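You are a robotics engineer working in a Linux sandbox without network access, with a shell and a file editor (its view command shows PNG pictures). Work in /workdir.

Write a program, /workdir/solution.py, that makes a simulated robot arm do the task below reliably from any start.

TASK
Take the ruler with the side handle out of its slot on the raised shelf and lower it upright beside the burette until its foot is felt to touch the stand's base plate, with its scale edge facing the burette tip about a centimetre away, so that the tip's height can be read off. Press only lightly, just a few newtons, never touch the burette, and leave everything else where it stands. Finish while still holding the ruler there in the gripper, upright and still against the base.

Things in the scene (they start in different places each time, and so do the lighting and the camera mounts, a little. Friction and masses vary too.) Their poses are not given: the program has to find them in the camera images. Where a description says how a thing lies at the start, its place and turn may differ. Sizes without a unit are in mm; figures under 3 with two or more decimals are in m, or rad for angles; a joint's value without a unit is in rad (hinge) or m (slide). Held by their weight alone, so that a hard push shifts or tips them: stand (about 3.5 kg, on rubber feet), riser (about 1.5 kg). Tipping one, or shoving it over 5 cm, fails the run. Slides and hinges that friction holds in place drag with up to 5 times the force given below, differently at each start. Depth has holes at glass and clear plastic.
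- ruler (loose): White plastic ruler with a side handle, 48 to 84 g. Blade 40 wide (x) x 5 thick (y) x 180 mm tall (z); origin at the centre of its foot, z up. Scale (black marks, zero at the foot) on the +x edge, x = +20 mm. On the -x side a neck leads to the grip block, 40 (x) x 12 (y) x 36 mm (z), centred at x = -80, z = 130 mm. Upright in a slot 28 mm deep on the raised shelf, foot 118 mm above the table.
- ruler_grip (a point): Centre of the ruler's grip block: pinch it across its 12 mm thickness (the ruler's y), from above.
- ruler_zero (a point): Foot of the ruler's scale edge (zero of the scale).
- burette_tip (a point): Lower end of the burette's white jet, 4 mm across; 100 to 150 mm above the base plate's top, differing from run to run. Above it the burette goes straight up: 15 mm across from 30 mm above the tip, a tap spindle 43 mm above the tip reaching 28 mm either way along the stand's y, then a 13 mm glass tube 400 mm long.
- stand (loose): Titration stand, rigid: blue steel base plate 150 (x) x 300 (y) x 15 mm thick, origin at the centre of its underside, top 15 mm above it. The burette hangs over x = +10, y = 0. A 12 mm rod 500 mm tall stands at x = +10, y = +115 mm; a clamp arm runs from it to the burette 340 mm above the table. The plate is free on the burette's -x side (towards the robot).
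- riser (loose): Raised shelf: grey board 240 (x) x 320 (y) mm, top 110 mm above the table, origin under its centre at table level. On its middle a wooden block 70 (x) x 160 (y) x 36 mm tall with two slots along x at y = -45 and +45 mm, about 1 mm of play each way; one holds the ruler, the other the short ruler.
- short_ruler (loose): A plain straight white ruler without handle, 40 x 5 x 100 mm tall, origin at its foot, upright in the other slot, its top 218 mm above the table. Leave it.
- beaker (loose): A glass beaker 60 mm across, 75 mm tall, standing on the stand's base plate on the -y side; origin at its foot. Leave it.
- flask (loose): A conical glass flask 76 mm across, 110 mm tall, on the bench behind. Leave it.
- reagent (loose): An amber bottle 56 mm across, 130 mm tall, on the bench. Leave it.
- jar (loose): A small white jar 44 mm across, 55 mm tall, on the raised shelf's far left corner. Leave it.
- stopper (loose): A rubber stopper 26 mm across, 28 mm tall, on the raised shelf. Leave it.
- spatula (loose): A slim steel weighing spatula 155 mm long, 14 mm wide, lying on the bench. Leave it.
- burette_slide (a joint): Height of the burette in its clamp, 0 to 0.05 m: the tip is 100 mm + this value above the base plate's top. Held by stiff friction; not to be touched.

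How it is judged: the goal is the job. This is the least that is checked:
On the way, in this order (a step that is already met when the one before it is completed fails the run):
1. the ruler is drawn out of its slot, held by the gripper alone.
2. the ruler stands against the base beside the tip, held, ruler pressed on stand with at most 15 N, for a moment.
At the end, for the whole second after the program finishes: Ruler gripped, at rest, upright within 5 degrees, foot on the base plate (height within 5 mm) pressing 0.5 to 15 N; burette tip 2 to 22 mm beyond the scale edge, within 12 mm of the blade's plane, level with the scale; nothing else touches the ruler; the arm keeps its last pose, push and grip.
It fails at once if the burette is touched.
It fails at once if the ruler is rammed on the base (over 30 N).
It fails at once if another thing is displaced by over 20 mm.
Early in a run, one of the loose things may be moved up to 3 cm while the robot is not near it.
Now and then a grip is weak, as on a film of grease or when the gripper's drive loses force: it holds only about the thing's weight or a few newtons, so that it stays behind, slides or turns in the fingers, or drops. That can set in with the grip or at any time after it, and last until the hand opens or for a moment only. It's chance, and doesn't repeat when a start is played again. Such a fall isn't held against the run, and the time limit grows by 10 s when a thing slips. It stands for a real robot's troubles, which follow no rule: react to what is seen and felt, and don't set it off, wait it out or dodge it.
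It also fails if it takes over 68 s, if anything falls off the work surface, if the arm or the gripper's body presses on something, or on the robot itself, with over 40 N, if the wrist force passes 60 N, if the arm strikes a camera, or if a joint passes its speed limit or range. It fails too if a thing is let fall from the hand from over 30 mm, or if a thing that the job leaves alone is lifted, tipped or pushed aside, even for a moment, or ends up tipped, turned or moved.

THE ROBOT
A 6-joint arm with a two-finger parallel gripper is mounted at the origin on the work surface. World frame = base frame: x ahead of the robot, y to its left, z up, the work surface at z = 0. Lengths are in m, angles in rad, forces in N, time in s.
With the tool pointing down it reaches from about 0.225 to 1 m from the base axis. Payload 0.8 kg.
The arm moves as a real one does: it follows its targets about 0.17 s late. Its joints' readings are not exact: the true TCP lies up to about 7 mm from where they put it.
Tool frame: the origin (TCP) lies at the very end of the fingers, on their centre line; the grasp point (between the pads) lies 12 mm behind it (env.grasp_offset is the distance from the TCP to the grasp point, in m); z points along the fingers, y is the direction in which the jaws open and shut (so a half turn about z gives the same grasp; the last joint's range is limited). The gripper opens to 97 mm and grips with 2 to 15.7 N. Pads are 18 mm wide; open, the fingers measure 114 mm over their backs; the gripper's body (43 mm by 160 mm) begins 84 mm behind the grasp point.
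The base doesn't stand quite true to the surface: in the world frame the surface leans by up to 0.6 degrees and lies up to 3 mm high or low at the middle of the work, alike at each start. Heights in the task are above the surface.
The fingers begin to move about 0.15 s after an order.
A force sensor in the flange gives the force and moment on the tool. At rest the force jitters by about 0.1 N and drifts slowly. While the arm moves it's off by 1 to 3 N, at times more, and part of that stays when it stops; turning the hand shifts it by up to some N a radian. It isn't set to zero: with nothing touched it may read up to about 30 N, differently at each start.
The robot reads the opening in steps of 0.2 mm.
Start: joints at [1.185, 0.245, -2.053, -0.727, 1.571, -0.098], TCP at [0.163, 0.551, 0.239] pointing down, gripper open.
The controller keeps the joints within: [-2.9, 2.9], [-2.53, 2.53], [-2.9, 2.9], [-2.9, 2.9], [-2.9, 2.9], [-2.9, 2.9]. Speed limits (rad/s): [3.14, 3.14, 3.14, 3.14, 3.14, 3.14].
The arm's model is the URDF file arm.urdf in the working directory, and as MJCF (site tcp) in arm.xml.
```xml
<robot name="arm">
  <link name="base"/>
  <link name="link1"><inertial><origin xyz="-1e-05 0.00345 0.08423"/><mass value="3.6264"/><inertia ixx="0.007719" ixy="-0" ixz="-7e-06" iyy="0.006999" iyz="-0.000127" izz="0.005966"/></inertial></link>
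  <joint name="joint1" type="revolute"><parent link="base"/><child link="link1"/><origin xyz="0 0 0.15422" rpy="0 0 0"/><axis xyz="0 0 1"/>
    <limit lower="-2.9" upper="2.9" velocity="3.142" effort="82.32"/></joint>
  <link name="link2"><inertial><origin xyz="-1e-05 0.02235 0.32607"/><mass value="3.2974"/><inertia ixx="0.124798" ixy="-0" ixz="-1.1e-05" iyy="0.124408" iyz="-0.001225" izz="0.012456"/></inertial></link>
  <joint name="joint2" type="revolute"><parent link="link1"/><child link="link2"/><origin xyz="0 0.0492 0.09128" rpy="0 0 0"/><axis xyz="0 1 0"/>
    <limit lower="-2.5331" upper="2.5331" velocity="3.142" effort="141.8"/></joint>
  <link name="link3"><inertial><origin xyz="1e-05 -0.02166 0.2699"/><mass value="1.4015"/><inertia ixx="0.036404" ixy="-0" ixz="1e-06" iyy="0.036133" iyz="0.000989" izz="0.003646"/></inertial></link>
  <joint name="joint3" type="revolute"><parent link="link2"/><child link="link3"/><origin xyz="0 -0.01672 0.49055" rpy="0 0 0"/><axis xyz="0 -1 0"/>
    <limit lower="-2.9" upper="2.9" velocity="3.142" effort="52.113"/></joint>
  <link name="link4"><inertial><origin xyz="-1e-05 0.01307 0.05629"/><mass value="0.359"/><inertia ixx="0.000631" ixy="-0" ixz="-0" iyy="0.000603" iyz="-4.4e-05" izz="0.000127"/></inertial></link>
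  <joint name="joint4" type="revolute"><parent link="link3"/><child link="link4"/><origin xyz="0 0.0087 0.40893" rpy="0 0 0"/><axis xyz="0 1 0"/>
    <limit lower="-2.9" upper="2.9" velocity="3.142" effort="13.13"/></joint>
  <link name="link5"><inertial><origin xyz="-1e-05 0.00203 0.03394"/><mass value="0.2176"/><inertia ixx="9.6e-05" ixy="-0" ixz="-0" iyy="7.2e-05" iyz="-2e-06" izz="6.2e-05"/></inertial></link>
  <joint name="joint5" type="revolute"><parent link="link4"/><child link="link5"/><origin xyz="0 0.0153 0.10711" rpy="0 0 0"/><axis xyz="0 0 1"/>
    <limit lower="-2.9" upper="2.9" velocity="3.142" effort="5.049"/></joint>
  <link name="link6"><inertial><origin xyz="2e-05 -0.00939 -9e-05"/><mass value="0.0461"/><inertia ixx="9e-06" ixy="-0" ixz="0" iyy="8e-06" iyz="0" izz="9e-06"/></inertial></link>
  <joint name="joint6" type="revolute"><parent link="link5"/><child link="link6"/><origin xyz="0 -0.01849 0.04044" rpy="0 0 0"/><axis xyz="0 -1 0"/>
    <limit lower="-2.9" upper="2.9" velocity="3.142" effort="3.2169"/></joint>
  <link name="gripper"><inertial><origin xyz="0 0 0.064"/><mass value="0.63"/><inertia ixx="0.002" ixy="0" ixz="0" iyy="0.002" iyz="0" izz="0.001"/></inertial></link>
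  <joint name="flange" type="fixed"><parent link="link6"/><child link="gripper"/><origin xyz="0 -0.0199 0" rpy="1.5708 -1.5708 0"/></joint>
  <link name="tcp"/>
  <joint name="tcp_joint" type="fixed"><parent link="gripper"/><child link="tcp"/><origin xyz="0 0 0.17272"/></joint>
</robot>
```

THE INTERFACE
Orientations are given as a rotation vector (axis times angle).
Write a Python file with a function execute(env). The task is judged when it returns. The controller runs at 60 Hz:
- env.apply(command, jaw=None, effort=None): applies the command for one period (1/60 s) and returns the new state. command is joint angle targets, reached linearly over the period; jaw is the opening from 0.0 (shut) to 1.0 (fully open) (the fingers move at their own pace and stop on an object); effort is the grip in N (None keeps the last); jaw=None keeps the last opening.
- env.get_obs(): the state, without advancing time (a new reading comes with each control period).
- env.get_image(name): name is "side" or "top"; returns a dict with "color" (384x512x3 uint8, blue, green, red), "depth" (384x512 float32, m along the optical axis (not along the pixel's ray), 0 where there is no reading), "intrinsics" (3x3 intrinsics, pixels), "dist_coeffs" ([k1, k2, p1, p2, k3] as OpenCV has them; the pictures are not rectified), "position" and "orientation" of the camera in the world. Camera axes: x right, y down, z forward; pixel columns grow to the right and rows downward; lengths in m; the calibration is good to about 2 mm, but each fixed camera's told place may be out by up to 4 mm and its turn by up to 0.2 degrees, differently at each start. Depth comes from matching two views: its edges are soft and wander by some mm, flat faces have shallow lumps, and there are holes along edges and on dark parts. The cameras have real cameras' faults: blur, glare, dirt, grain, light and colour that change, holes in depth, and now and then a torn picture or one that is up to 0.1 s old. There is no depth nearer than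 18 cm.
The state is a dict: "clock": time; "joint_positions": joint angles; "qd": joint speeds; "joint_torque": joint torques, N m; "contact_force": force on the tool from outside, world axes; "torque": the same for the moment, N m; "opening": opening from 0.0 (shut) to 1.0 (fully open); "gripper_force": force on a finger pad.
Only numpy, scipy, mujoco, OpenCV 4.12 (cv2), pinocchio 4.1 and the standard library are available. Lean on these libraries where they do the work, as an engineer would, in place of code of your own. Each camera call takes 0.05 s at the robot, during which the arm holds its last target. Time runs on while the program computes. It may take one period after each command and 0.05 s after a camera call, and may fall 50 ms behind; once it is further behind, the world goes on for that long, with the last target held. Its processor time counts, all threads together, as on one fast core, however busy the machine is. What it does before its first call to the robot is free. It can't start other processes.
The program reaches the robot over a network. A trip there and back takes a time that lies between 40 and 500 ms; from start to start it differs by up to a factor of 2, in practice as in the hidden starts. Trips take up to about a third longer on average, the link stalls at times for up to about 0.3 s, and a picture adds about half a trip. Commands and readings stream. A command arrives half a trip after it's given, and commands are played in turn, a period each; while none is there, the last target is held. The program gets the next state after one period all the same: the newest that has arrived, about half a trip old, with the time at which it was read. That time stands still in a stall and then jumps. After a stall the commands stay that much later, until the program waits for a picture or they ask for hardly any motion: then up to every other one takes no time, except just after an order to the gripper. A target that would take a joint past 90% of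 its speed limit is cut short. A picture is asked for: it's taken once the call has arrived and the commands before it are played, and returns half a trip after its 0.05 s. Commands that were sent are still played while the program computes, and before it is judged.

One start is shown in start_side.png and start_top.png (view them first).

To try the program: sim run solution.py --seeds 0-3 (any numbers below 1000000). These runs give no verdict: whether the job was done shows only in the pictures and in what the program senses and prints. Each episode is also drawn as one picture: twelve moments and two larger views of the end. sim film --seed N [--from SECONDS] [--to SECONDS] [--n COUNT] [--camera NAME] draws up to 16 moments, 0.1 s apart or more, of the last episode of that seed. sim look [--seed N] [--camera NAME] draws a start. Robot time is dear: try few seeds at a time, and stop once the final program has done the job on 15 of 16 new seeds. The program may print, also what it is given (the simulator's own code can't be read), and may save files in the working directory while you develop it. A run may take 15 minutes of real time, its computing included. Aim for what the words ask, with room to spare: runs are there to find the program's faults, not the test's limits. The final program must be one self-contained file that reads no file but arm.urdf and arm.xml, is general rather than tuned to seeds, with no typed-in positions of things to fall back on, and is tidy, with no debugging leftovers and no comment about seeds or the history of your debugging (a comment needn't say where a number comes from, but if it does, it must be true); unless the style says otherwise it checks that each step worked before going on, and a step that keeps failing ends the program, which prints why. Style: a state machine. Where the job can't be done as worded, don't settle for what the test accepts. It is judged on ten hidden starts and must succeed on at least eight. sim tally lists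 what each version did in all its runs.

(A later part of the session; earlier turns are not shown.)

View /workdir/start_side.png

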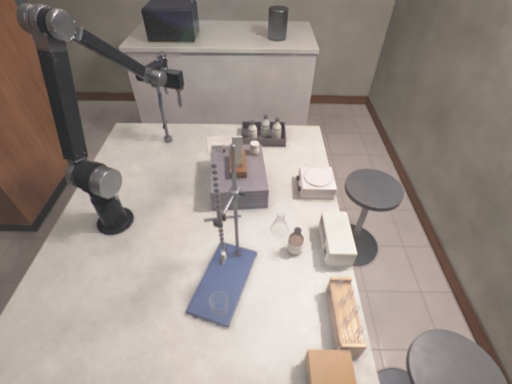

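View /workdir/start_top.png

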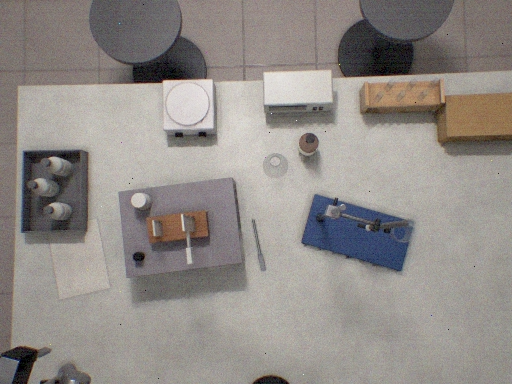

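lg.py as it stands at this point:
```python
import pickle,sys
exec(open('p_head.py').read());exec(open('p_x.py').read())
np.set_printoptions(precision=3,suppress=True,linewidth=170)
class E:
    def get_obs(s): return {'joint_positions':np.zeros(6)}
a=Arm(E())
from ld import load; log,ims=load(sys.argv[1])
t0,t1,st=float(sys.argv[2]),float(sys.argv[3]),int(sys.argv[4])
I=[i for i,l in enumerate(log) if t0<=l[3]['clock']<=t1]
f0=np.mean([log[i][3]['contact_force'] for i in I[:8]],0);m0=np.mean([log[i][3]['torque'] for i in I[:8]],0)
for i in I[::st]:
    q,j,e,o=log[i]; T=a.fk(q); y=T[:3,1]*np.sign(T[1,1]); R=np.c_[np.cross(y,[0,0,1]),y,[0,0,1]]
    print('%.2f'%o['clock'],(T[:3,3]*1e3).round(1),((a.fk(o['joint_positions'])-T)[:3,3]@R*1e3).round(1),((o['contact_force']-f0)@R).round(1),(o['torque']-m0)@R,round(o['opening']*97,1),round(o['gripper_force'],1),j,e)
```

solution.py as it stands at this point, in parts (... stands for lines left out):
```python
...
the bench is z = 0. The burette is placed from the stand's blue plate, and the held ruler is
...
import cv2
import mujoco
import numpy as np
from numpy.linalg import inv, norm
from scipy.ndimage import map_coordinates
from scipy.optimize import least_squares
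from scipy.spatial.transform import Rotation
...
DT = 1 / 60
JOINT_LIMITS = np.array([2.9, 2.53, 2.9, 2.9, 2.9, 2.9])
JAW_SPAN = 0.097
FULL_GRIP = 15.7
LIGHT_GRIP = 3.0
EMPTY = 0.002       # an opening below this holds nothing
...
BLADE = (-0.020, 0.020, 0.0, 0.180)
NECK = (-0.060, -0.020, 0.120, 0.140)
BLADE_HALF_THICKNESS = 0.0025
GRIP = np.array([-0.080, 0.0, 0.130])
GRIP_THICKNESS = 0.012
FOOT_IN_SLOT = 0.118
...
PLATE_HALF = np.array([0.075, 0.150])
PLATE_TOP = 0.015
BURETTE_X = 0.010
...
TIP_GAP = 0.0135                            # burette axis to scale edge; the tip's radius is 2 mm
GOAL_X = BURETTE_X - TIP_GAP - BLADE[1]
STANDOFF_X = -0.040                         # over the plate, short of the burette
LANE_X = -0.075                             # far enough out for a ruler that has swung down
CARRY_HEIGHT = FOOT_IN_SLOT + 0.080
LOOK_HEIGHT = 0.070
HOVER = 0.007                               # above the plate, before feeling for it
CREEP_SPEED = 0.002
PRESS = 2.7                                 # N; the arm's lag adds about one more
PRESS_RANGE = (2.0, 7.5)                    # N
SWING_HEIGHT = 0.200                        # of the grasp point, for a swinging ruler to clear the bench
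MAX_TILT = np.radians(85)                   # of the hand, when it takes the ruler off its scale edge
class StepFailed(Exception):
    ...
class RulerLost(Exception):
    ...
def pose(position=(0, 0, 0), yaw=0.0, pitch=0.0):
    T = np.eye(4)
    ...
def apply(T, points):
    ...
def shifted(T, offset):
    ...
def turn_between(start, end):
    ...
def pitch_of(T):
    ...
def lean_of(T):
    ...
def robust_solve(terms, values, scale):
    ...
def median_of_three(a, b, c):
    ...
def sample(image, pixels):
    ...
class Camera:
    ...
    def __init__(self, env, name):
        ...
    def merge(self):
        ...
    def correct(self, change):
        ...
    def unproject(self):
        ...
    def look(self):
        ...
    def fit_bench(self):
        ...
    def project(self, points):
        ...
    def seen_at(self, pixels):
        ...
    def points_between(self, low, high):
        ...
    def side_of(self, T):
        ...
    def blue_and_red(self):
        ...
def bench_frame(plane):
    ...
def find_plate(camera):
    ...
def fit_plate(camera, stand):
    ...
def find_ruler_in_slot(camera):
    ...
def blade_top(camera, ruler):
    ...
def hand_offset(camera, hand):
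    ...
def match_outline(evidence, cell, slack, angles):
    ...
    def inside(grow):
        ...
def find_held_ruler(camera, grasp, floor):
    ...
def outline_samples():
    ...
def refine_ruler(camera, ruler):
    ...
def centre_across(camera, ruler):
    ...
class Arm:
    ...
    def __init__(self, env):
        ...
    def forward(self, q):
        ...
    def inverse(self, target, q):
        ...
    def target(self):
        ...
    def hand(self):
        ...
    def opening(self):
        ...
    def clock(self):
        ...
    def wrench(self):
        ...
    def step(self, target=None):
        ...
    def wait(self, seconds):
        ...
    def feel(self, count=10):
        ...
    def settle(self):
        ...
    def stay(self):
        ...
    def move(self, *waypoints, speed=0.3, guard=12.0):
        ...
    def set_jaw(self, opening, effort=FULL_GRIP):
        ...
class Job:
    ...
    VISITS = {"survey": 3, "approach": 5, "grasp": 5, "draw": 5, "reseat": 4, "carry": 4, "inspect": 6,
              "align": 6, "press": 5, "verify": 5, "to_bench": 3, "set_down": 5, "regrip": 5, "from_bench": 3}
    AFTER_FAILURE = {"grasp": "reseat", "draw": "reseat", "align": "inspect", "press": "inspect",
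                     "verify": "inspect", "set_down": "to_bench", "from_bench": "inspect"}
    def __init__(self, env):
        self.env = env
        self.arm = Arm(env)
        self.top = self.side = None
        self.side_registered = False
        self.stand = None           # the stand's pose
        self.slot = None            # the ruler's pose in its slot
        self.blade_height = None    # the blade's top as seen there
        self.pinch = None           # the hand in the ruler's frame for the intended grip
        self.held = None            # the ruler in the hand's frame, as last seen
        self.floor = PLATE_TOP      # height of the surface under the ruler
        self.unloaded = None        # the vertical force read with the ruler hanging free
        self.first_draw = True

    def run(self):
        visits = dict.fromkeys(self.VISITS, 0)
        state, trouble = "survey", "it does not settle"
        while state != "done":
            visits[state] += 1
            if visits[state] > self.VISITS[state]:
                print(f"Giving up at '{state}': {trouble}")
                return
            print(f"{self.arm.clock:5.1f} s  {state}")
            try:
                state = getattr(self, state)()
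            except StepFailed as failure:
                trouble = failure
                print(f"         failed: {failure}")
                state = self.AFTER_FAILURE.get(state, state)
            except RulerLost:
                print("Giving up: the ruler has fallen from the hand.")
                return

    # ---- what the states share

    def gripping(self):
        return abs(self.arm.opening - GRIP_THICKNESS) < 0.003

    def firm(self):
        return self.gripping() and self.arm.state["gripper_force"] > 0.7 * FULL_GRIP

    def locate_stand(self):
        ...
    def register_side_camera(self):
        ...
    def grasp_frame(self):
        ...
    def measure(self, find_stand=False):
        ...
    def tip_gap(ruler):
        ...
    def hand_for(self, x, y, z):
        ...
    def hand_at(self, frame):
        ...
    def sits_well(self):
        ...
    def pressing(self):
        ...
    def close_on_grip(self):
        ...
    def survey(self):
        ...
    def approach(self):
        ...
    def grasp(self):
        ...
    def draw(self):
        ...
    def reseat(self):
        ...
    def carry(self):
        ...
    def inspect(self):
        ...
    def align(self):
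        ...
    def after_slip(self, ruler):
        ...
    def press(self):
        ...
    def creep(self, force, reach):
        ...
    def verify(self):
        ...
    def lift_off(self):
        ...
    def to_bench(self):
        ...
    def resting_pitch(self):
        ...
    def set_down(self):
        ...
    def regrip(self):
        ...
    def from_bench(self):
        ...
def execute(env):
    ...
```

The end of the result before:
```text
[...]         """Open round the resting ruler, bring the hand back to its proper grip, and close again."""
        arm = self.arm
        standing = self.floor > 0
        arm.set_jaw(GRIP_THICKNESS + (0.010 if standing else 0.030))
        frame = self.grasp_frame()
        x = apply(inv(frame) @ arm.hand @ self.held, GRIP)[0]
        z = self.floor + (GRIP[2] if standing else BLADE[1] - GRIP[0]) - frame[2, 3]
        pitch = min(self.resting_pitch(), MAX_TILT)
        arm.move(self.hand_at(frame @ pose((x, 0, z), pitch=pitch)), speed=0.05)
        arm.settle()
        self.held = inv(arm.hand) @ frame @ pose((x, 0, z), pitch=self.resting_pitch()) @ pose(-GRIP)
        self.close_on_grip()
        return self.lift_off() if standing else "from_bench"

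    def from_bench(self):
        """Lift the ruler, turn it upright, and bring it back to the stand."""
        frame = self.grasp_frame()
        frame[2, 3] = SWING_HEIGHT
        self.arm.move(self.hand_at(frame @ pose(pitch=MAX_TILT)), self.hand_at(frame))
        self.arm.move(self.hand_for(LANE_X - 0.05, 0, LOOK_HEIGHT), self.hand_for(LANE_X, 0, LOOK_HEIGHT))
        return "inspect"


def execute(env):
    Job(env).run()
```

```bash
cd /workdir; cat > ed.py <<'E'
import re
s=open('solution.py').read()
def R(a,b):
    global s
    assert s.count(a)==1,a
    s=s.replace(a,b)
R('''        state, trouble = "survey", "it does not settle"
''','''        state = "survey"
''')
R("{trouble}","{self.trouble}")
R('''                trouble = failure
                print(f"         failed: {failure}")
''','''                self.note(failure)
''')
R("        self.first_draw = True\n","        self.first_draw = True\n        self.trouble = None         # what last went wrong\n")
s=re.sub(r'print\((f?)"         ',r'self.note(\1"',s)
R('''    def gripping(self):''','''    def note(self, trouble):
        self.trouble = trouble
        print(f"         {trouble}")

    def gripping(self):''')
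R('self.note("the ruler is down")','self.note("the ruler will go no further down its slot")')
R('''        self.note("the ruler does not rest flat yet")
''','''        self.note("the ruler does not rest flat yet")
        arm.effort = FULL_GRIP
''')
open('solution.py','w').write(s)
E
python3 ed.py; sim run solution.py --seeds 100-107 | grep -v drawn
```

```text
seed 100: ran (23.95 s, 0.51 s of it while the program computed)
  peaks (forces smoothed over 0.04 s; joint_speed as a share of its limit): {'wrist_N': 4.43, 'joint_speed': 0.35}
  printed:
      0.0 s  survey
      0.0 s  approach
      3.2 s  grasp
      6.8 s  draw
     10.1 s  carry
     12.4 s  inspect
     14.9 s  align
     17.8 s  press
     21.5 s  verify
    Done: pressing with 3.6 N, leaning 1.6 deg, the tip's axis 14.6 mm from the scale and 0.4 mm aside; the ruler is turned -2.1 deg in the fingers.
seed 101: ran (26.13 s, 0.54 s of it while the program computed)
  peaks (forces smoothed over 0.04 s; joint_speed as a share of its limit): {'wrist_N': 4.43, 'joint_speed': 0.39}
  printed:
      0.0 s  survey
      0.0 s  approach
      2.9 s  grasp
      6.6 s  draw
     10.2 s  carry
     13.1 s  inspect
     15.7 s  align
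     18.6 s  press
     23.6 s  verify
    Done: pressing with 3.5 N, leaning 0.7 deg, the tip's axis 13.5 mm from the scale and 0.8 mm aside; the ruler is turned -0.9 deg in the fingers.
seed 102: ran (31.57 s, 0.52 s of it while the program computed)
  peaks (forces smoothed over 0.04 s; joint_speed as a share of its limit): {'wrist_N': 5.45, 'joint_speed': 0.37}
  printed:
      0.0 s  survey
      0.0 s  approach
      2.8 s  grasp
             the grip is weak
      6.4 s  reseat
      7.6 s  approach
      8.7 s  grasp
     12.4 s  draw
     15.8 s  carry
     18.7 s  inspect
     21.2 s  align
     23.9 s  press
     29.1 s  verify
    Done: pressing with 4.4 N, leaning 0.3 deg, the tip's axis 13.8 mm from the scale and 1.0 mm aside; the ruler is turned -0.8 deg in the fingers.
seed 103: ran (27.42 s, 0.52 s of it while the program computed)
  peaks (forces smoothed over 0.04 s; joint_speed as a share of its limit): {'wrist_N': 4.56, 'joint_speed': 0.32}
  printed:
      0.0 s  survey
      0.0 s  approach
      3.2 s  grasp
      7.1 s  draw
     10.5 s  carry
     13.1 s  inspect
     15.9 s  align
     19.4 s  press
     24.7 s  verify
    Done: pressing with 4.0 N, leaning 0.5 deg, the tip's axis 13.6 mm from the scale and 1.0 mm aside; the ruler is turned -0.8 deg in the fingers.
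seed 104: ran (26.27 s, 0.59 s of it while the program computed)
  peaks (forces smoothed over 0.04 s; joint_speed as a share of its limit): {'wrist_N': 4.39, 'joint_speed': 0.37}
  printed:
      0.0 s  survey
      0.0 s  approach
      2.7 s  grasp
      6.3 s  draw
      9.7 s  carry
     12.6 s  inspect
     15.3 s  align
     18.2 s  press
     23.7 s  verify
    Done: pressing with 3.1 N, leaning 0.1 deg, the tip's axis 13.5 mm from the scale and 0.5 mm aside; the ruler is turned -0.3 deg in the fingers.
seed 105: ran (25.75 s, 0.57 s of it while the program computed)
  peaks (forces smoothed over 0.04 s; joint_speed as a share of its limit): {'wrist_N': 4.81, 'joint_speed': 0.38}
  printed:
      0.0 s  survey
      0.0 s  approach
      3.1 s  grasp
      6.7 s  draw
     10.1 s  carry
     12.8 s  inspect
     15.8 s  align
     19.1 s  press
     23.1 s  verify
    Done: pressing with 3.5 N, leaning 0.4 deg, the tip's axis 12.1 mm from the scale and 0.3 mm aside; the ruler is turned -0.6 deg in the fingers.
seed 106: ran (24.64 s, 0.6 s of it while the program computed)
  peaks (forces smoothed over 0.04 s; joint_speed as a share of its limit): {'wrist_N': 4.32, 'joint_speed': 0.38}
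  printed:
      0.0 s  survey
      0.0 s  approach
      3.0 s  grasp
      6.8 s  draw
     10.1 s  carry
     13.0 s  inspect
     15.6 s  align
     18.4 s  press
     22.2 s  verify
    Done: pressing with 4.4 N, leaning 0.4 deg, the tip's axis 13.2 mm from the scale and 0.5 mm aside; the ruler is turned -0.5 deg in the fingers.
seed 107: ran (38.37 s, 0.53 s of it while the program computed)
  peaks (forces smoothed over 0.04 s; joint_speed as a share of its limit): {'wrist_N': 9.26, 'joint_speed': 0.44}
  printed:
      0.0 s  survey
      0.0 s  approach
      2.9 s  grasp
      8.9 s  draw
             the hand met something on its way
      9.9 s  reseat
     11.1 s  approach
     12.2 s  grasp
     18.0 s  draw
     21.4 s  carry
     24.7 s  inspect
     27.5 s  align
     30.7 s  press
     35.7 s  verify
    Done: pressing with 3.3 N, leaning 1.2 deg, the tip's axis 14.1 mm from the scale and 1.0 mm aside; the ruler is turned -1.0 deg in the fingers.
8 run
```

```bash
cd /workdir; cat solution.py rec.py > x.py && sim run x.py --seeds 107-107 | tee o.txt; t=$(grep tag o.txt | awk '{print $2}'); python3 lg.py $t 5 22 8
```

```text
seed 107: ran (56.44 s, 0.6 s of it while the program computed)
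  peaks (forces smoothed over 0.04 s; joint_speed as a share of its limit): {'wrist_N': 7.07, 'joint_speed': 0.44}
  printed:
      0.0 s  survey
      0.0 s  approach
      2.9 s  grasp
             the grip is weak
      7.8 s  reseat
      9.1 s  approach
     10.2 s  grasp
     16.0 s  draw
             the hand met something on its way
     17.2 s  reseat
     18.4 s  approach
     19.4 s  grasp
             the grip is weak
     25.3 s  reseat
     26.6 s  approach
     27.6 s  grasp
             the grip is weak
     31.3 s  reseat
     32.6 s  approach
     33.6 s  grasp
     37.3 s  draw
     40.7 s  carry
     44.0 s  inspect
     46.9 s  align
     50.0 s  press
     53.8 s  verify
    Done: pressing with 3.8 N, leaning 0.9 deg, the tip's axis 13.6 mm from the scale and 0.7 mm aside; the ruler is turned -0.3 deg in the fingers.
    tag 442751
seed 107 drawn, picture: /workdir/pics/film_38_107.png
1 run
5.00 [433.4 330.5 231.8] [1.  0.7 8.9] [ 0.  -0.1  0.2] [-0.003  0.002 -0.003] 48.5 0.0 0.5 15.7
5.13 [433.4 330.5 231.8] [0.3 0.3 2.2] [0.1 0.1 0. ] [0.002 0.003 0.004] 48.5 0.0 0.5 15.7
5.27 [433.4 330.5 231.8] [0.3 0.3 0.9] [0.2 0.3 0.5] [-0.007  0.003  0.007] 48.5 0.0 0.5 15.7
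5.40 [433.4 330.5 231.8] [0.2 0.2 0.6] [0.2 0.1 0.3] [-0.004  0.006  0.006] 48.5 0.0 0.5 15.7
5.53 [433.4 330.5 231.8] [0.1 0.1 0.4] [ 0.  -0.1  0.4] [-0.     0.001  0.006] 48.5 0.0 0.5 15.7
5.67 [433.4 330.5 231.8] [0.1 0.1 0.2] [ 0.  -0.1  0.2] [0.    0.001 0.012] 48.5 0.0 0.0 3.0
5.81 [433.4 330.5 231.8] [0.  0.1 0.1] [0.3 0.1 0.3] [ 0.004 -0.     0.008] 47.9 0.0 0.0 3.0
5.93 [433.4 330.5 231.8] [0. 0. 0.] [0.3 0.1 0.2] [ 0.01  -0.002  0.012] 33.5 0.0 0.0 3.0
6.07 [433.4 330.5 231.8] [-0.  0.  0.] [0.3 0.2 0.1] [0.009 0.005 0.017] 14.1 0.0 0.0 3.0
6.20 [433.4 330.5 231.8] [0.  0.1 0. ] [0.4 0.2 0.3] [ 0.118 -0.024  0.043] 12.6 2.9 0.0 3.0
6.33 [433.4 330.5 231.8] [-0.   0.1  0. ] [0.1 0.5 0.3] [ 0.172 -0.007  0.055] 12.6 3.0 0.0 3.0
6.47 [433.4 331.4 231.8] [-0.  -0.8  0. ] [0.  0.5 0.2] [ 0.186 -0.001  0.056] 12.6 3.0 0.0 3.0
6.60 [433.4 332.8 231.8] [-0.  -2.2  0. ] [0.1 0.4 0.1] [ 0.186 -0.003  0.051] 12.6 3.0 0.0 3.0
6.73 [433.4 332.8 231.8] [-0.  -2.2 -0.8] [0.  0.5 0.3] [0.181 0.013 0.05 ] 12.6 3.0 0.0 3.0
6.88 [433.4 332.8 231.8] [-0.  -2.2 -1.3] [-0.   0.8  0.7] [0.185 0.016 0.039] 12.6 3.0 0.0 3.0
7.00 [433.4 332.8 231.8] [-0.  -2.2 -1.3] [-0.1  0.7  0.5] [0.191 0.012 0.053] 12.6 3.0 0.0 3.0
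7.14 [433.4 332.8 231.8] [-0.3 -1.9 -1.3] [ 0.2  0.8 -0. ] [ 0.185 -0.044  0.038] 12.6 3.0 0.0 3.0
7.28 [433.4 332.8 231.8] [-0.7 -1.3 -1.4] [ 0.2  0.7 -0.1] [ 0.135 -0.037  0.042] 12.4 3.0 0.0 3.0
7.41 [433.4 332.8 231.8] [-0.4 -0.6 -0.7] [-0.1  0.2 -0.3] [ 0.126 -0.037  0.05 ] 12.3 3.0 0.0 3.0
7.53 [433.4 332.8 231.8] [-0.1 -0.1 -0.2] [ 0.1  0.1 -0.5] [ 0.162 -0.049  0.069] 12.3 3.7 0.0 15.7
7.67 [433.4 332.8 231.8] [-0.   0.1 -0.1] [-0.   0.  -0.7] [ 0.16  -0.053  0.067] 12.3 3.7 0.0 15.7
7.80 [433.4 332.8 231.8] [-0.1  0.1 -0.1] [-0.   0.1 -0.6] [ 0.165 -0.039  0.06 ] 12.3 3.7 0.0 15.7
7.94 [433.4 332.8 231.8] [-0.1  0.1 -0. ] [ 0.1  0.3 -0.5] [ 0.162 -0.05   0.067] 12.3 3.7 0.5 15.7
8.07 [433.4 332.8 231.8] [ 0.  -0.1 -0. ] [-0.2 -0.3 -0.2] [ 0.021 -0.028  0.023] 12.7 0.0 0.5 15.7
8.20 [433.4 332.8 231.8] [ 0.  -0.1 -0.1] [ 0.  -0.4 -0.2] [ 0.023 -0.024  0.015] 27.2 0.0 0.5 15.7
8.33 [433.4 332.8 231.8] [ 0.  -0.1 -0.1] [-0.1 -0.4 -0.3] [ 0.028 -0.033  0.016] 45.2 0.0 0.5 15.7
8.47 [433.4 332.8 231.8] [ 0.  -0.1 -0.1] [-0.2 -0.5 -0.4] [ 0.024 -0.019  0.017] 48.2 0.0 0.5 15.7
8.60 [433.4 332.8 231.8] [ 0.  -0.1 -0.1] [-0.1 -0.3 -0.3] [ 0.031 -0.024  0.019] 48.5 0.0 0.5 15.7
8.73 [433.4 332.8 234.9] [ 0.  -0.1 -3.1] [-0.1 -0.2 -0.2] [ 0.03  -0.022  0.013] 48.5 0.0 0.5 15.7
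8.88 [433.5 332.8 254.4] [ -0.3  -0.3 -22.8] [-0.2 -0.3 -0.3] [ 0.026 -0.023  0.009] 48.5 0.0 0.5 15.7
9.00 [433.5 332.8 276.4] [ -0.8  -0.6 -40.2] [-0.4  0.1 -0.9] [ 0.03  -0.042  0.001] 48.5 0.0 0.5 15.7
9.13 [433.5 332.8 281.8] [  0.2   0.  -25.8] [ 0.1  0.1 -1. ] [ 0.037 -0.057 -0.007] 48.5 0.0 0.5 15.7
9.27 [427.8 332.7 282.7] [ 6.6  0.7 -9.8] [-0.2  0.2 -0.3] [ 0.029 -0.048 -0.004] 48.5 0.0 0.5 15.7
9.40 [404.3 332.1 286.1] [28.4  1.1 -7. ] [ 0.   0.1 -0.7] [ 0.029 -0.052  0.003] 48.5 0.0 0.5 15.7
9.53 [376.5 331.5 290.1] [46.9  3.3 -4.3] [ 1.1  0.4 -0.2] [ 0.049 -0.07   0.031] 48.5 0.0 0.5 15.7
9.67 [364.  331.2 291.9] [34.3  2.2 -3.2] [ 0.3 -0.3 -0. ] [ 0.018 -0.01   0.003] 48.5 0.0 0.5 15.7
9.80 [363.5 331.2 292. ] [13.   1.3  0.4] [-0.2 -0.4 -0.4] [0.021 0.02  0.016] 48.5 0.0 0.5 15.7
9.94 [363.5 331.2 292. ] [3.2 0.6 1. ] [ 0.  -0.  -0.1] [ 0.023 -0.004  0.015] 48.5 0.0 0.5 15.7
10.07 [363.5 331.2 292. ] [1.1 0.3 0.3] [ 0.4 -0.1 -0. ] [-0.001 -0.013  0.018] 48.5 0.0 0.5 15.7
10.66 [363.5 331.2 292. ] [ 0.1 -0.  -0. ] [0.2 0.  0. ] [ 0.013 -0.014  0.017] 48.5 0.0 0.5 15.7
10.79 [365.6 331.2 291.7] [-2.1 -0.   0.3] [ 0.3 -0.1  0. ] [ 0.014 -0.01   0.021] 48.5 0.0 0.5 15.7
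10.92 [374.6 331.1 290.4] [-11.   -0.    1.6] [ 0.1 -0.1  0.1] [ 0.017 -0.005  0.014] 48.5 0.0 0.5 15.7
11.06 [390.2 331.  288.1] [-25.9  -0.3   3.1] [-0.5  0.1 -0.2] [0.007 0.032 0.002] 48.5 0.0 0.5 15.7
11.18 [408.2 330.8 285.5] [-33.6   0.    4.1] [-0.9 -0.4 -0.3] [ 0.023 -0.006 -0.004] 48.5 0.0 0.5 15.7
11.32 [423.3 330.7 283.3] [-29.5   0.5   4. ] [-0.3 -0.3 -0.5] [ 0.021 -0.034 -0.008] 48.5 0.0 0.5 15.7
11.46 [431.7 330.7 280.4] [-20.1   0.2   4.2] [-0.  -0.4 -0.4] [ 0.012 -0.032 -0.01 ] 48.5 0.0 0.5 15.7
11.58 [433.4 330.6 270.7] [-9.3  0.  11.7] [ 0.3 -0.6 -0. ] [ 0.019 -0.041 -0.005] 48.5 0.0 0.5 15.7
11.72 [433.3 330.6 255. ] [-2.1  0.2 22.7] [-0.9 -0.5 -0.2] [-0.002 -0.01  -0.01 ] 48.5 0.0 0.5 15.7
11.86 [433.3 330.6 240.2] [ 3.1  2.2 29.3] [ 0.3 -0.3  0.4] [ 0.013 -0.024 -0.004] 48.5 0.0 0.5 15.7
11.99 [433.3 330.6 232.6] [ 2.   1.3 20.1] [-0.8 -0.2 -0.1] [ 0.006 -0.007  0.001] 48.5 0.0 0.5 15.7
12.12 [433.3 330.6 231.8] [0.8 0.6 7.6] [-0.7  0.1 -0.1] [-0.     0.002  0.005] 48.5 0.0 0.5 15.7
12.25 [433.3 330.6 231.8] [0.3 0.3 2. ] [-0.1  0.1 -0. ] [ 0.002 -0.013 -0.004] 48.5 0.0 0.5 15.7
12.39 [433.3 330.6 231.8] [0.3 0.3 0.9] [-0.4 -0.1  0.3] [-0.    -0.012 -0.   ] 48.5 0.0 0.5 15.7
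12.53 [433.3 330.6 231.8] [0.2 0.2 0.6] [-0.  -0.3  0.2] [ 0.008 -0.008  0.   ] 48.5 0.0 0.5 15.7
12.66 [433.3 330.6 231.8] [0.1 0.1 0.3] [-0.2 -0.1  0.2] [ 0.004 -0.001  0.004] 48.5 0.0 0.5 15.7
12.79 [433.3 330.6 231.8] [0.1 0.1 0.2] [-0.1 -0.2  0.3] [ 0.008 -0.004  0.008] 48.5 0.0 0.0 3.0
12.92 [433.3 330.6 231.8] [0.  0.  0.1] [-0.1 -0.2  0.2] [0.006 0.    0.017] 47.5 0.0 0.0 3.0
13.06 [433.3 330.6 231.8] [0. 0. 0.] [-0.1 -0.3  0.4] [ 0.009 -0.004  0.015] 30.0 0.0 0.0 3.0
13.18 [433.3 330.6 231.8] [-0.   0.1  0. ] [-0.5  0.7  0.3] [ 0.183 -0.007  0.032] 12.6 2.9 0.0 3.0
13.32 [433.3 330.6 231.8] [-0.   0.1  0. ] [-0.1  0.3  0.4] [ 0.133 -0.014  0.039] 12.6 3.0 0.0 3.0
13.46 [433.3 330.6 231.8] [-0.   0.1  0. ] [-0.1  0.2  0.4] [ 0.121 -0.022  0.035] 12.6 3.0 0.0 3.0
13.58 [433.3 330.6 231.8] [0.  0.3 0.2] [-0.4  1.6  0.5] [ 0.424 -0.006  0.1  ] 12.1 15.5 0.0 15.7
13.72 [433.3 330.6 231.8] [0.  0.3 0.2] [-0.3  1.3  0.4] [0.414 0.005 0.102] 12.1 15.5 0.0 15.7
13.85 [433.3 330.6 231.8] [0.1 0.3 0.2] [-0.3  1.2  0.5] [0.414 0.008 0.101] 12.1 15.5 0.0 15.7
13.98 [433.3 331.5 231.8] [ 0.1 -0.6  0.2] [-0.2  1.3  0.5] [0.418 0.008 0.102] 12.1 15.5 0.0 15.7
14.12 [433.3 332.7 231.8] [ 0.1 -1.8  0.2] [-0.2  1.2  0.5] [0.414 0.005 0.098] 12.1 15.5 0.0 15.7
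14.25 [433.3 332.7 231.8] [ 0.1 -1.7 -0.2] [-1.6  1.1  3.9] [0.423 0.153 0.1  ] 12.3 15.5 0.0 15.7
14.38 [433.3 332.7 231.8] [ 0.1 -1.7 -0.4] [-2.   1.4  5.2] [0.459 0.182 0.102] 12.3 15.5 0.0 15.7
14.52 [433.3 332.7 231.8] [ 0.1 -1.6 -0.5] [-2.1  1.5  6.1] [0.473 0.223 0.108] 12.3 15.5 0.0 15.7
14.65 [433.3 332.7 231.8] [ 0.1 -1.6 -0.5] [-2.1  1.3  6.1] [0.481 0.222 0.104] 12.3 15.5 0.0 15.7
14.78 [433.3 332.7 231.8] [ 0.1 -1.6 -0.5] [-2.1  1.6  5.9] [0.476 0.22  0.106] 12.3 15.5 0.0 15.7
14.92 [433.3 332.7 231.8] [ 0.1 -1.6 -0.5] [-2.1  1.6  6. ] [0.476 0.223 0.105] 12.3 15.5 0.0 15.7
15.05 [433.3 333.6 231.8] [ 0.1 -2.5 -0.5] [-2.2  1.5  6.2] [0.473 0.222 0.111] 12.3 15.5 0.0 15.7
15.18 [433.3 334.8 231.8] [ 0.1 -3.8 -0.5] [-2.1  1.4  6. ] [0.48  0.222 0.109] 12.3 15.5 0.0 15.7
15.32 [433.3 334.8 231.8] [-0.  -3.1 -0.9] [-1.8  1.1  6.4] [0.382 0.106 0.096] 12.1 15.4 0.0 15.7
15.45 [433.3 334.8 231.8] [ 0.1 -2.6 -0.9] [-2.   0.5  6.3] [0.274 0.163 0.057] 12.1 15.4 0.0 15.7
15.58 [433.3 334.8 231.8] [ 0.1 -2.5 -0.9] [-2.4  0.3  6.7] [0.238 0.196 0.061] 12.1 15.4 0.0 15.7
15.72 [433.3 334.8 231.8] [ 0.1 -2.5 -0.9] [-2.4  0.4  6.6] [0.238 0.199 0.065] 12.1 15.4 0.0 15.7
15.85 [433.3 334.8 231.8] [ 0.1 -2.5 -0.9] [-2.2  0.5  6.5] [0.232 0.204 0.065] 12.1 15.4 0.0 15.7
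15.99 [433.3 334.8 231.8] [ 0.1 -2.5 -0.9] [-2.2  0.4  6.4] [0.23  0.207 0.066] 12.1 15.4 0.0 15.7
16.12 [433.3 334.8 231.9] [ 0.1 -2.5 -0.9] [-2.2  0.3  6.5] [0.229 0.205 0.064] 12.1 15.4 0.0 15.7
16.26 [433.3 334.8 232.2] [ 0.1 -2.5 -1.2] [-2.2  0.4  6.5] [0.234 0.205 0.062] 12.1 15.4 0.0 15.7
16.38 [433.3 334.8 233. ] [ 0.1 -2.5 -2. ] [-2.2  0.3  6.6] [0.238 0.205 0.062] 12.1 15.4 0.0 15.7
16.52 [433.3 334.8 234.3] [ 0.1 -2.6 -3.4] [-0.9  1.1  4.6] [ 0.351 -0.068  0.076] 12.1 15.5 0.0 15.7
16.66 [433.3 334.8 236.2] [ 0.2 -2.6 -5.1] [0.7 1.2 1.9] [ 0.441 -0.395  0.094] 12.1 15.5 0.0 15.7
16.78 [433.3 334.8 238.5] [-0.2 -2.  -7. ] [0.5 0.7 1. ] [ 0.262 -0.3    0.06 ] 12.1 15.4 0.0 15.7
16.92 [433.3 334.8 241. ] [-0.6 -1.5 -9. ] [ 1.8  0.  -1.3] [ 0.108 -0.364  0.041] 12.1 15.4 0.0 15.7
17.06 [433.  334.  236.3] [-0.3 -0.4 -0.7] [ 0.9  0.1 -0.6] [ 0.018 -0.199  0.017] 12.0 15.5 0.0 15.7
17.19 [432.8 333.3 232. ] [0.1 0.7 5.7] [ 0.3 -0.2 -1.3] [ 0.04  -0.075  0.017] 12.0 15.5 0.0 15.7
17.32 [432.8 333.3 232. ] [0.4 0.9 5.9] [-0.3 -0.3 -1. ] [ 0.04  -0.004  0.005] 12.0 15.5 0.5 15.7
17.46 [432.8 333.3 232. ] [1.2 1.4 5.5] [ 0.1 -0.1  0.1] [ 0.017 -0.017  0.007] 15.3 0.0 0.5 15.7
17.58 [432.8 333.3 232. ] [1.4 1.5 3.9] [ 0.2 -0.3  0. ] [ 0.01  -0.011  0.014] 31.7 0.0 0.5 15.7
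17.72 [432.8 333.3 232. ] [0.9 1.2 2.2] [-0.2 -0.1  0.2] [ 0.005 -0.015 -0.002] 46.7 0.0 0.5 15.7
17.85 [432.8 333.3 232. ] [0.2 0.7 0.8] [-0.2 -0.3 -0.1] [ 0.01  -0.019  0.012] 48.4 0.0 0.5 15.7
17.98 [432.8 333.3 233.9] [-0.1  0.6 -1.5] [-0.1  0.  -0.1] [ 0.019 -0.027  0.007] 48.5 0.0 0.5 15.7
18.12 [432.8 333.3 251.5] [ -0.2   0.7 -19.2] [-0.  -0.1 -0.3] [ 0.021 -0.027  0.008] 48.5 0.0 0.5 15.7
18.26 [432.9 333.3 274.6] [ -4.   -1.5 -42.2] [ 0.1 -0.3 -1.6] [ 0.002 -0.017  0.019] 48.5 0.0 0.5 15.7
18.39 [432.9 333.3 282. ] [ -3.2  -1.1 -30.8] [ 0.2  0.2 -0.6] [ 0.033 -0.051  0.01 ] 48.5 0.0 0.5 15.7
18.52 [428.8 333.2 282.6] [  2.   -0.4 -13.8] [ 0.3  0.1 -0.6] [ 0.046 -0.066  0.013] 48.5 0.0 0.5 15.7
18.65 [407.3 332.4 285.7] [23.5  0.4 -9.2] [-0.1  0.2 -0.5] [ 0.038 -0.069  0.002] 48.5 0.0 0.5 15.7
18.79 [378.9 331.5 289.8] [45.3  2.  -4.9] [ 1.5  0.2 -0.1] [ 0.044 -0.08   0.038] 48.5 0.0 0.5 15.7
18.92 [364.3 331.  291.9] [37.5  1.4 -3.6] [ 0.8 -0.3 -0.4] [ 0.02  -0.014  0.032] 48.5 0.0 0.5 15.7
19.05 [363.4 330.9 292. ] [15.6  0.6  0. ] [ 0.2  0.4 -0.2] [0.008 0.039 0.029] 48.5 0.0 0.5 15.7
19.18 [363.4 330.9 292. ] [4.4 0.2 1.1] [ 0.2 -0.6 -0.4] [0.03  0.004 0.035] 48.5 0.0 0.5 15.7
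19.32 [363.4 330.9 292. ] [1.3 0.2 0.3] [ 0.7 -0.2  0.3] [0.005 0.01  0.025] 48.5 0.0 0.5 15.7
19.88 [363.4 330.9 292. ] [ 0.1 -0.  -0. ] [ 0.7  0.1 -0.1] [ 0.023 -0.01   0.03 ] 48.5 0.0 0.5 15.7
20.02 [365.5 330.7 291.7] [-2.   0.3  0.3] [ 0.5 -0.2  0. ] [ 0.013 -0.011  0.028] 48.5 0.0 0.5 15.7
20.15 [374.3 329.4 290.4] [-10.8   1.5   1.6] [ 0.6 -0.1  0. ] [ 0.019 -0.007  0.024] 48.5 0.0 0.5 15.7
20.28 [389.6 327.3 288.2] [-25.5   2.9   3.4] [-0.1  0.3  0.5] [0.02  0.009 0.007] 48.5 0.0 0.5 15.7
20.42 [407.5 324.8 285.6] [-33.4   3.7   4. ] [-0.3  0.3  0.4] [ 0.013 -0.004 -0.   ] 48.5 0.0 0.5 15.7
20.56 [422.9 322.7 283.4] [-29.7   4.    4. ] [-0.7  0.2  0.2] [ 0.013 -0.024 -0.011] 48.5 0.0 0.5 15.7
20.68 [431.6 321.5 280.8] [-21.7   2.9   4. ] [-0.7 -0.4 -0.3] [ 0.007 -0.036 -0.021] 48.5 0.0 0.5 15.7
20.82 [433.7 321.2 271.7] [-9.9  1.3 10.8] [-0.3 -0.6 -0.4] [ 0.017 -0.049 -0.006] 48.5 0.0 0.5 15.7
20.95 [433.6 321.2 256.3] [-2.3  0.5 22. ] [-0.4  0.5  0.3] [-0.012  0.001 -0.008] 48.5 0.0 0.5 15.7
21.08 [433.6 321.2 241.1] [ 3.   2.2 30.3] [ 0.4 -0.1  0.9] [ 0.017 -0.021  0.014] 48.5 0.0 0.5 15.7
21.22 [433.6 321.2 232.9] [ 2.1  1.5 22.1] [ 0.1 -0.8  1. ] [-0.006  0.022  0.017] 48.5 0.0 0.5 15.7
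21.35 [433.6 321.2 231.8] [1.2 0.8 9.2] [ 0.  -0.2  0.1] [-0.002  0.007  0.016] 48.5 0.0 0.5 15.7
21.48 [433.6 321.2 231.8] [0.4 0.3 2.3] [ 0.3 -0.4  0.2] [-0.     0.004  0.01 ] 48.5 0.0 0.5 15.7
21.62 [433.6 321.2 231.8] [0.3 0.3 0.9] [ 0.1 -0.1  0.7] [-0.01   0.01   0.005] 48.5 0.0 0.5 15.7
21.75 [433.6 321.2 231.8] [0.2 0.2 0.6] [-0.1  0.1  0.4] [-0.004  0.006  0.007] 48.5 0.0 0.5 15.7
21.89 [433.6 321.2 231.8] [0.1 0.1 0.4] [0.  0.1 0.4] [-0.001  0.003 -0.002] 48.5 0.0 0.5 15.7
```

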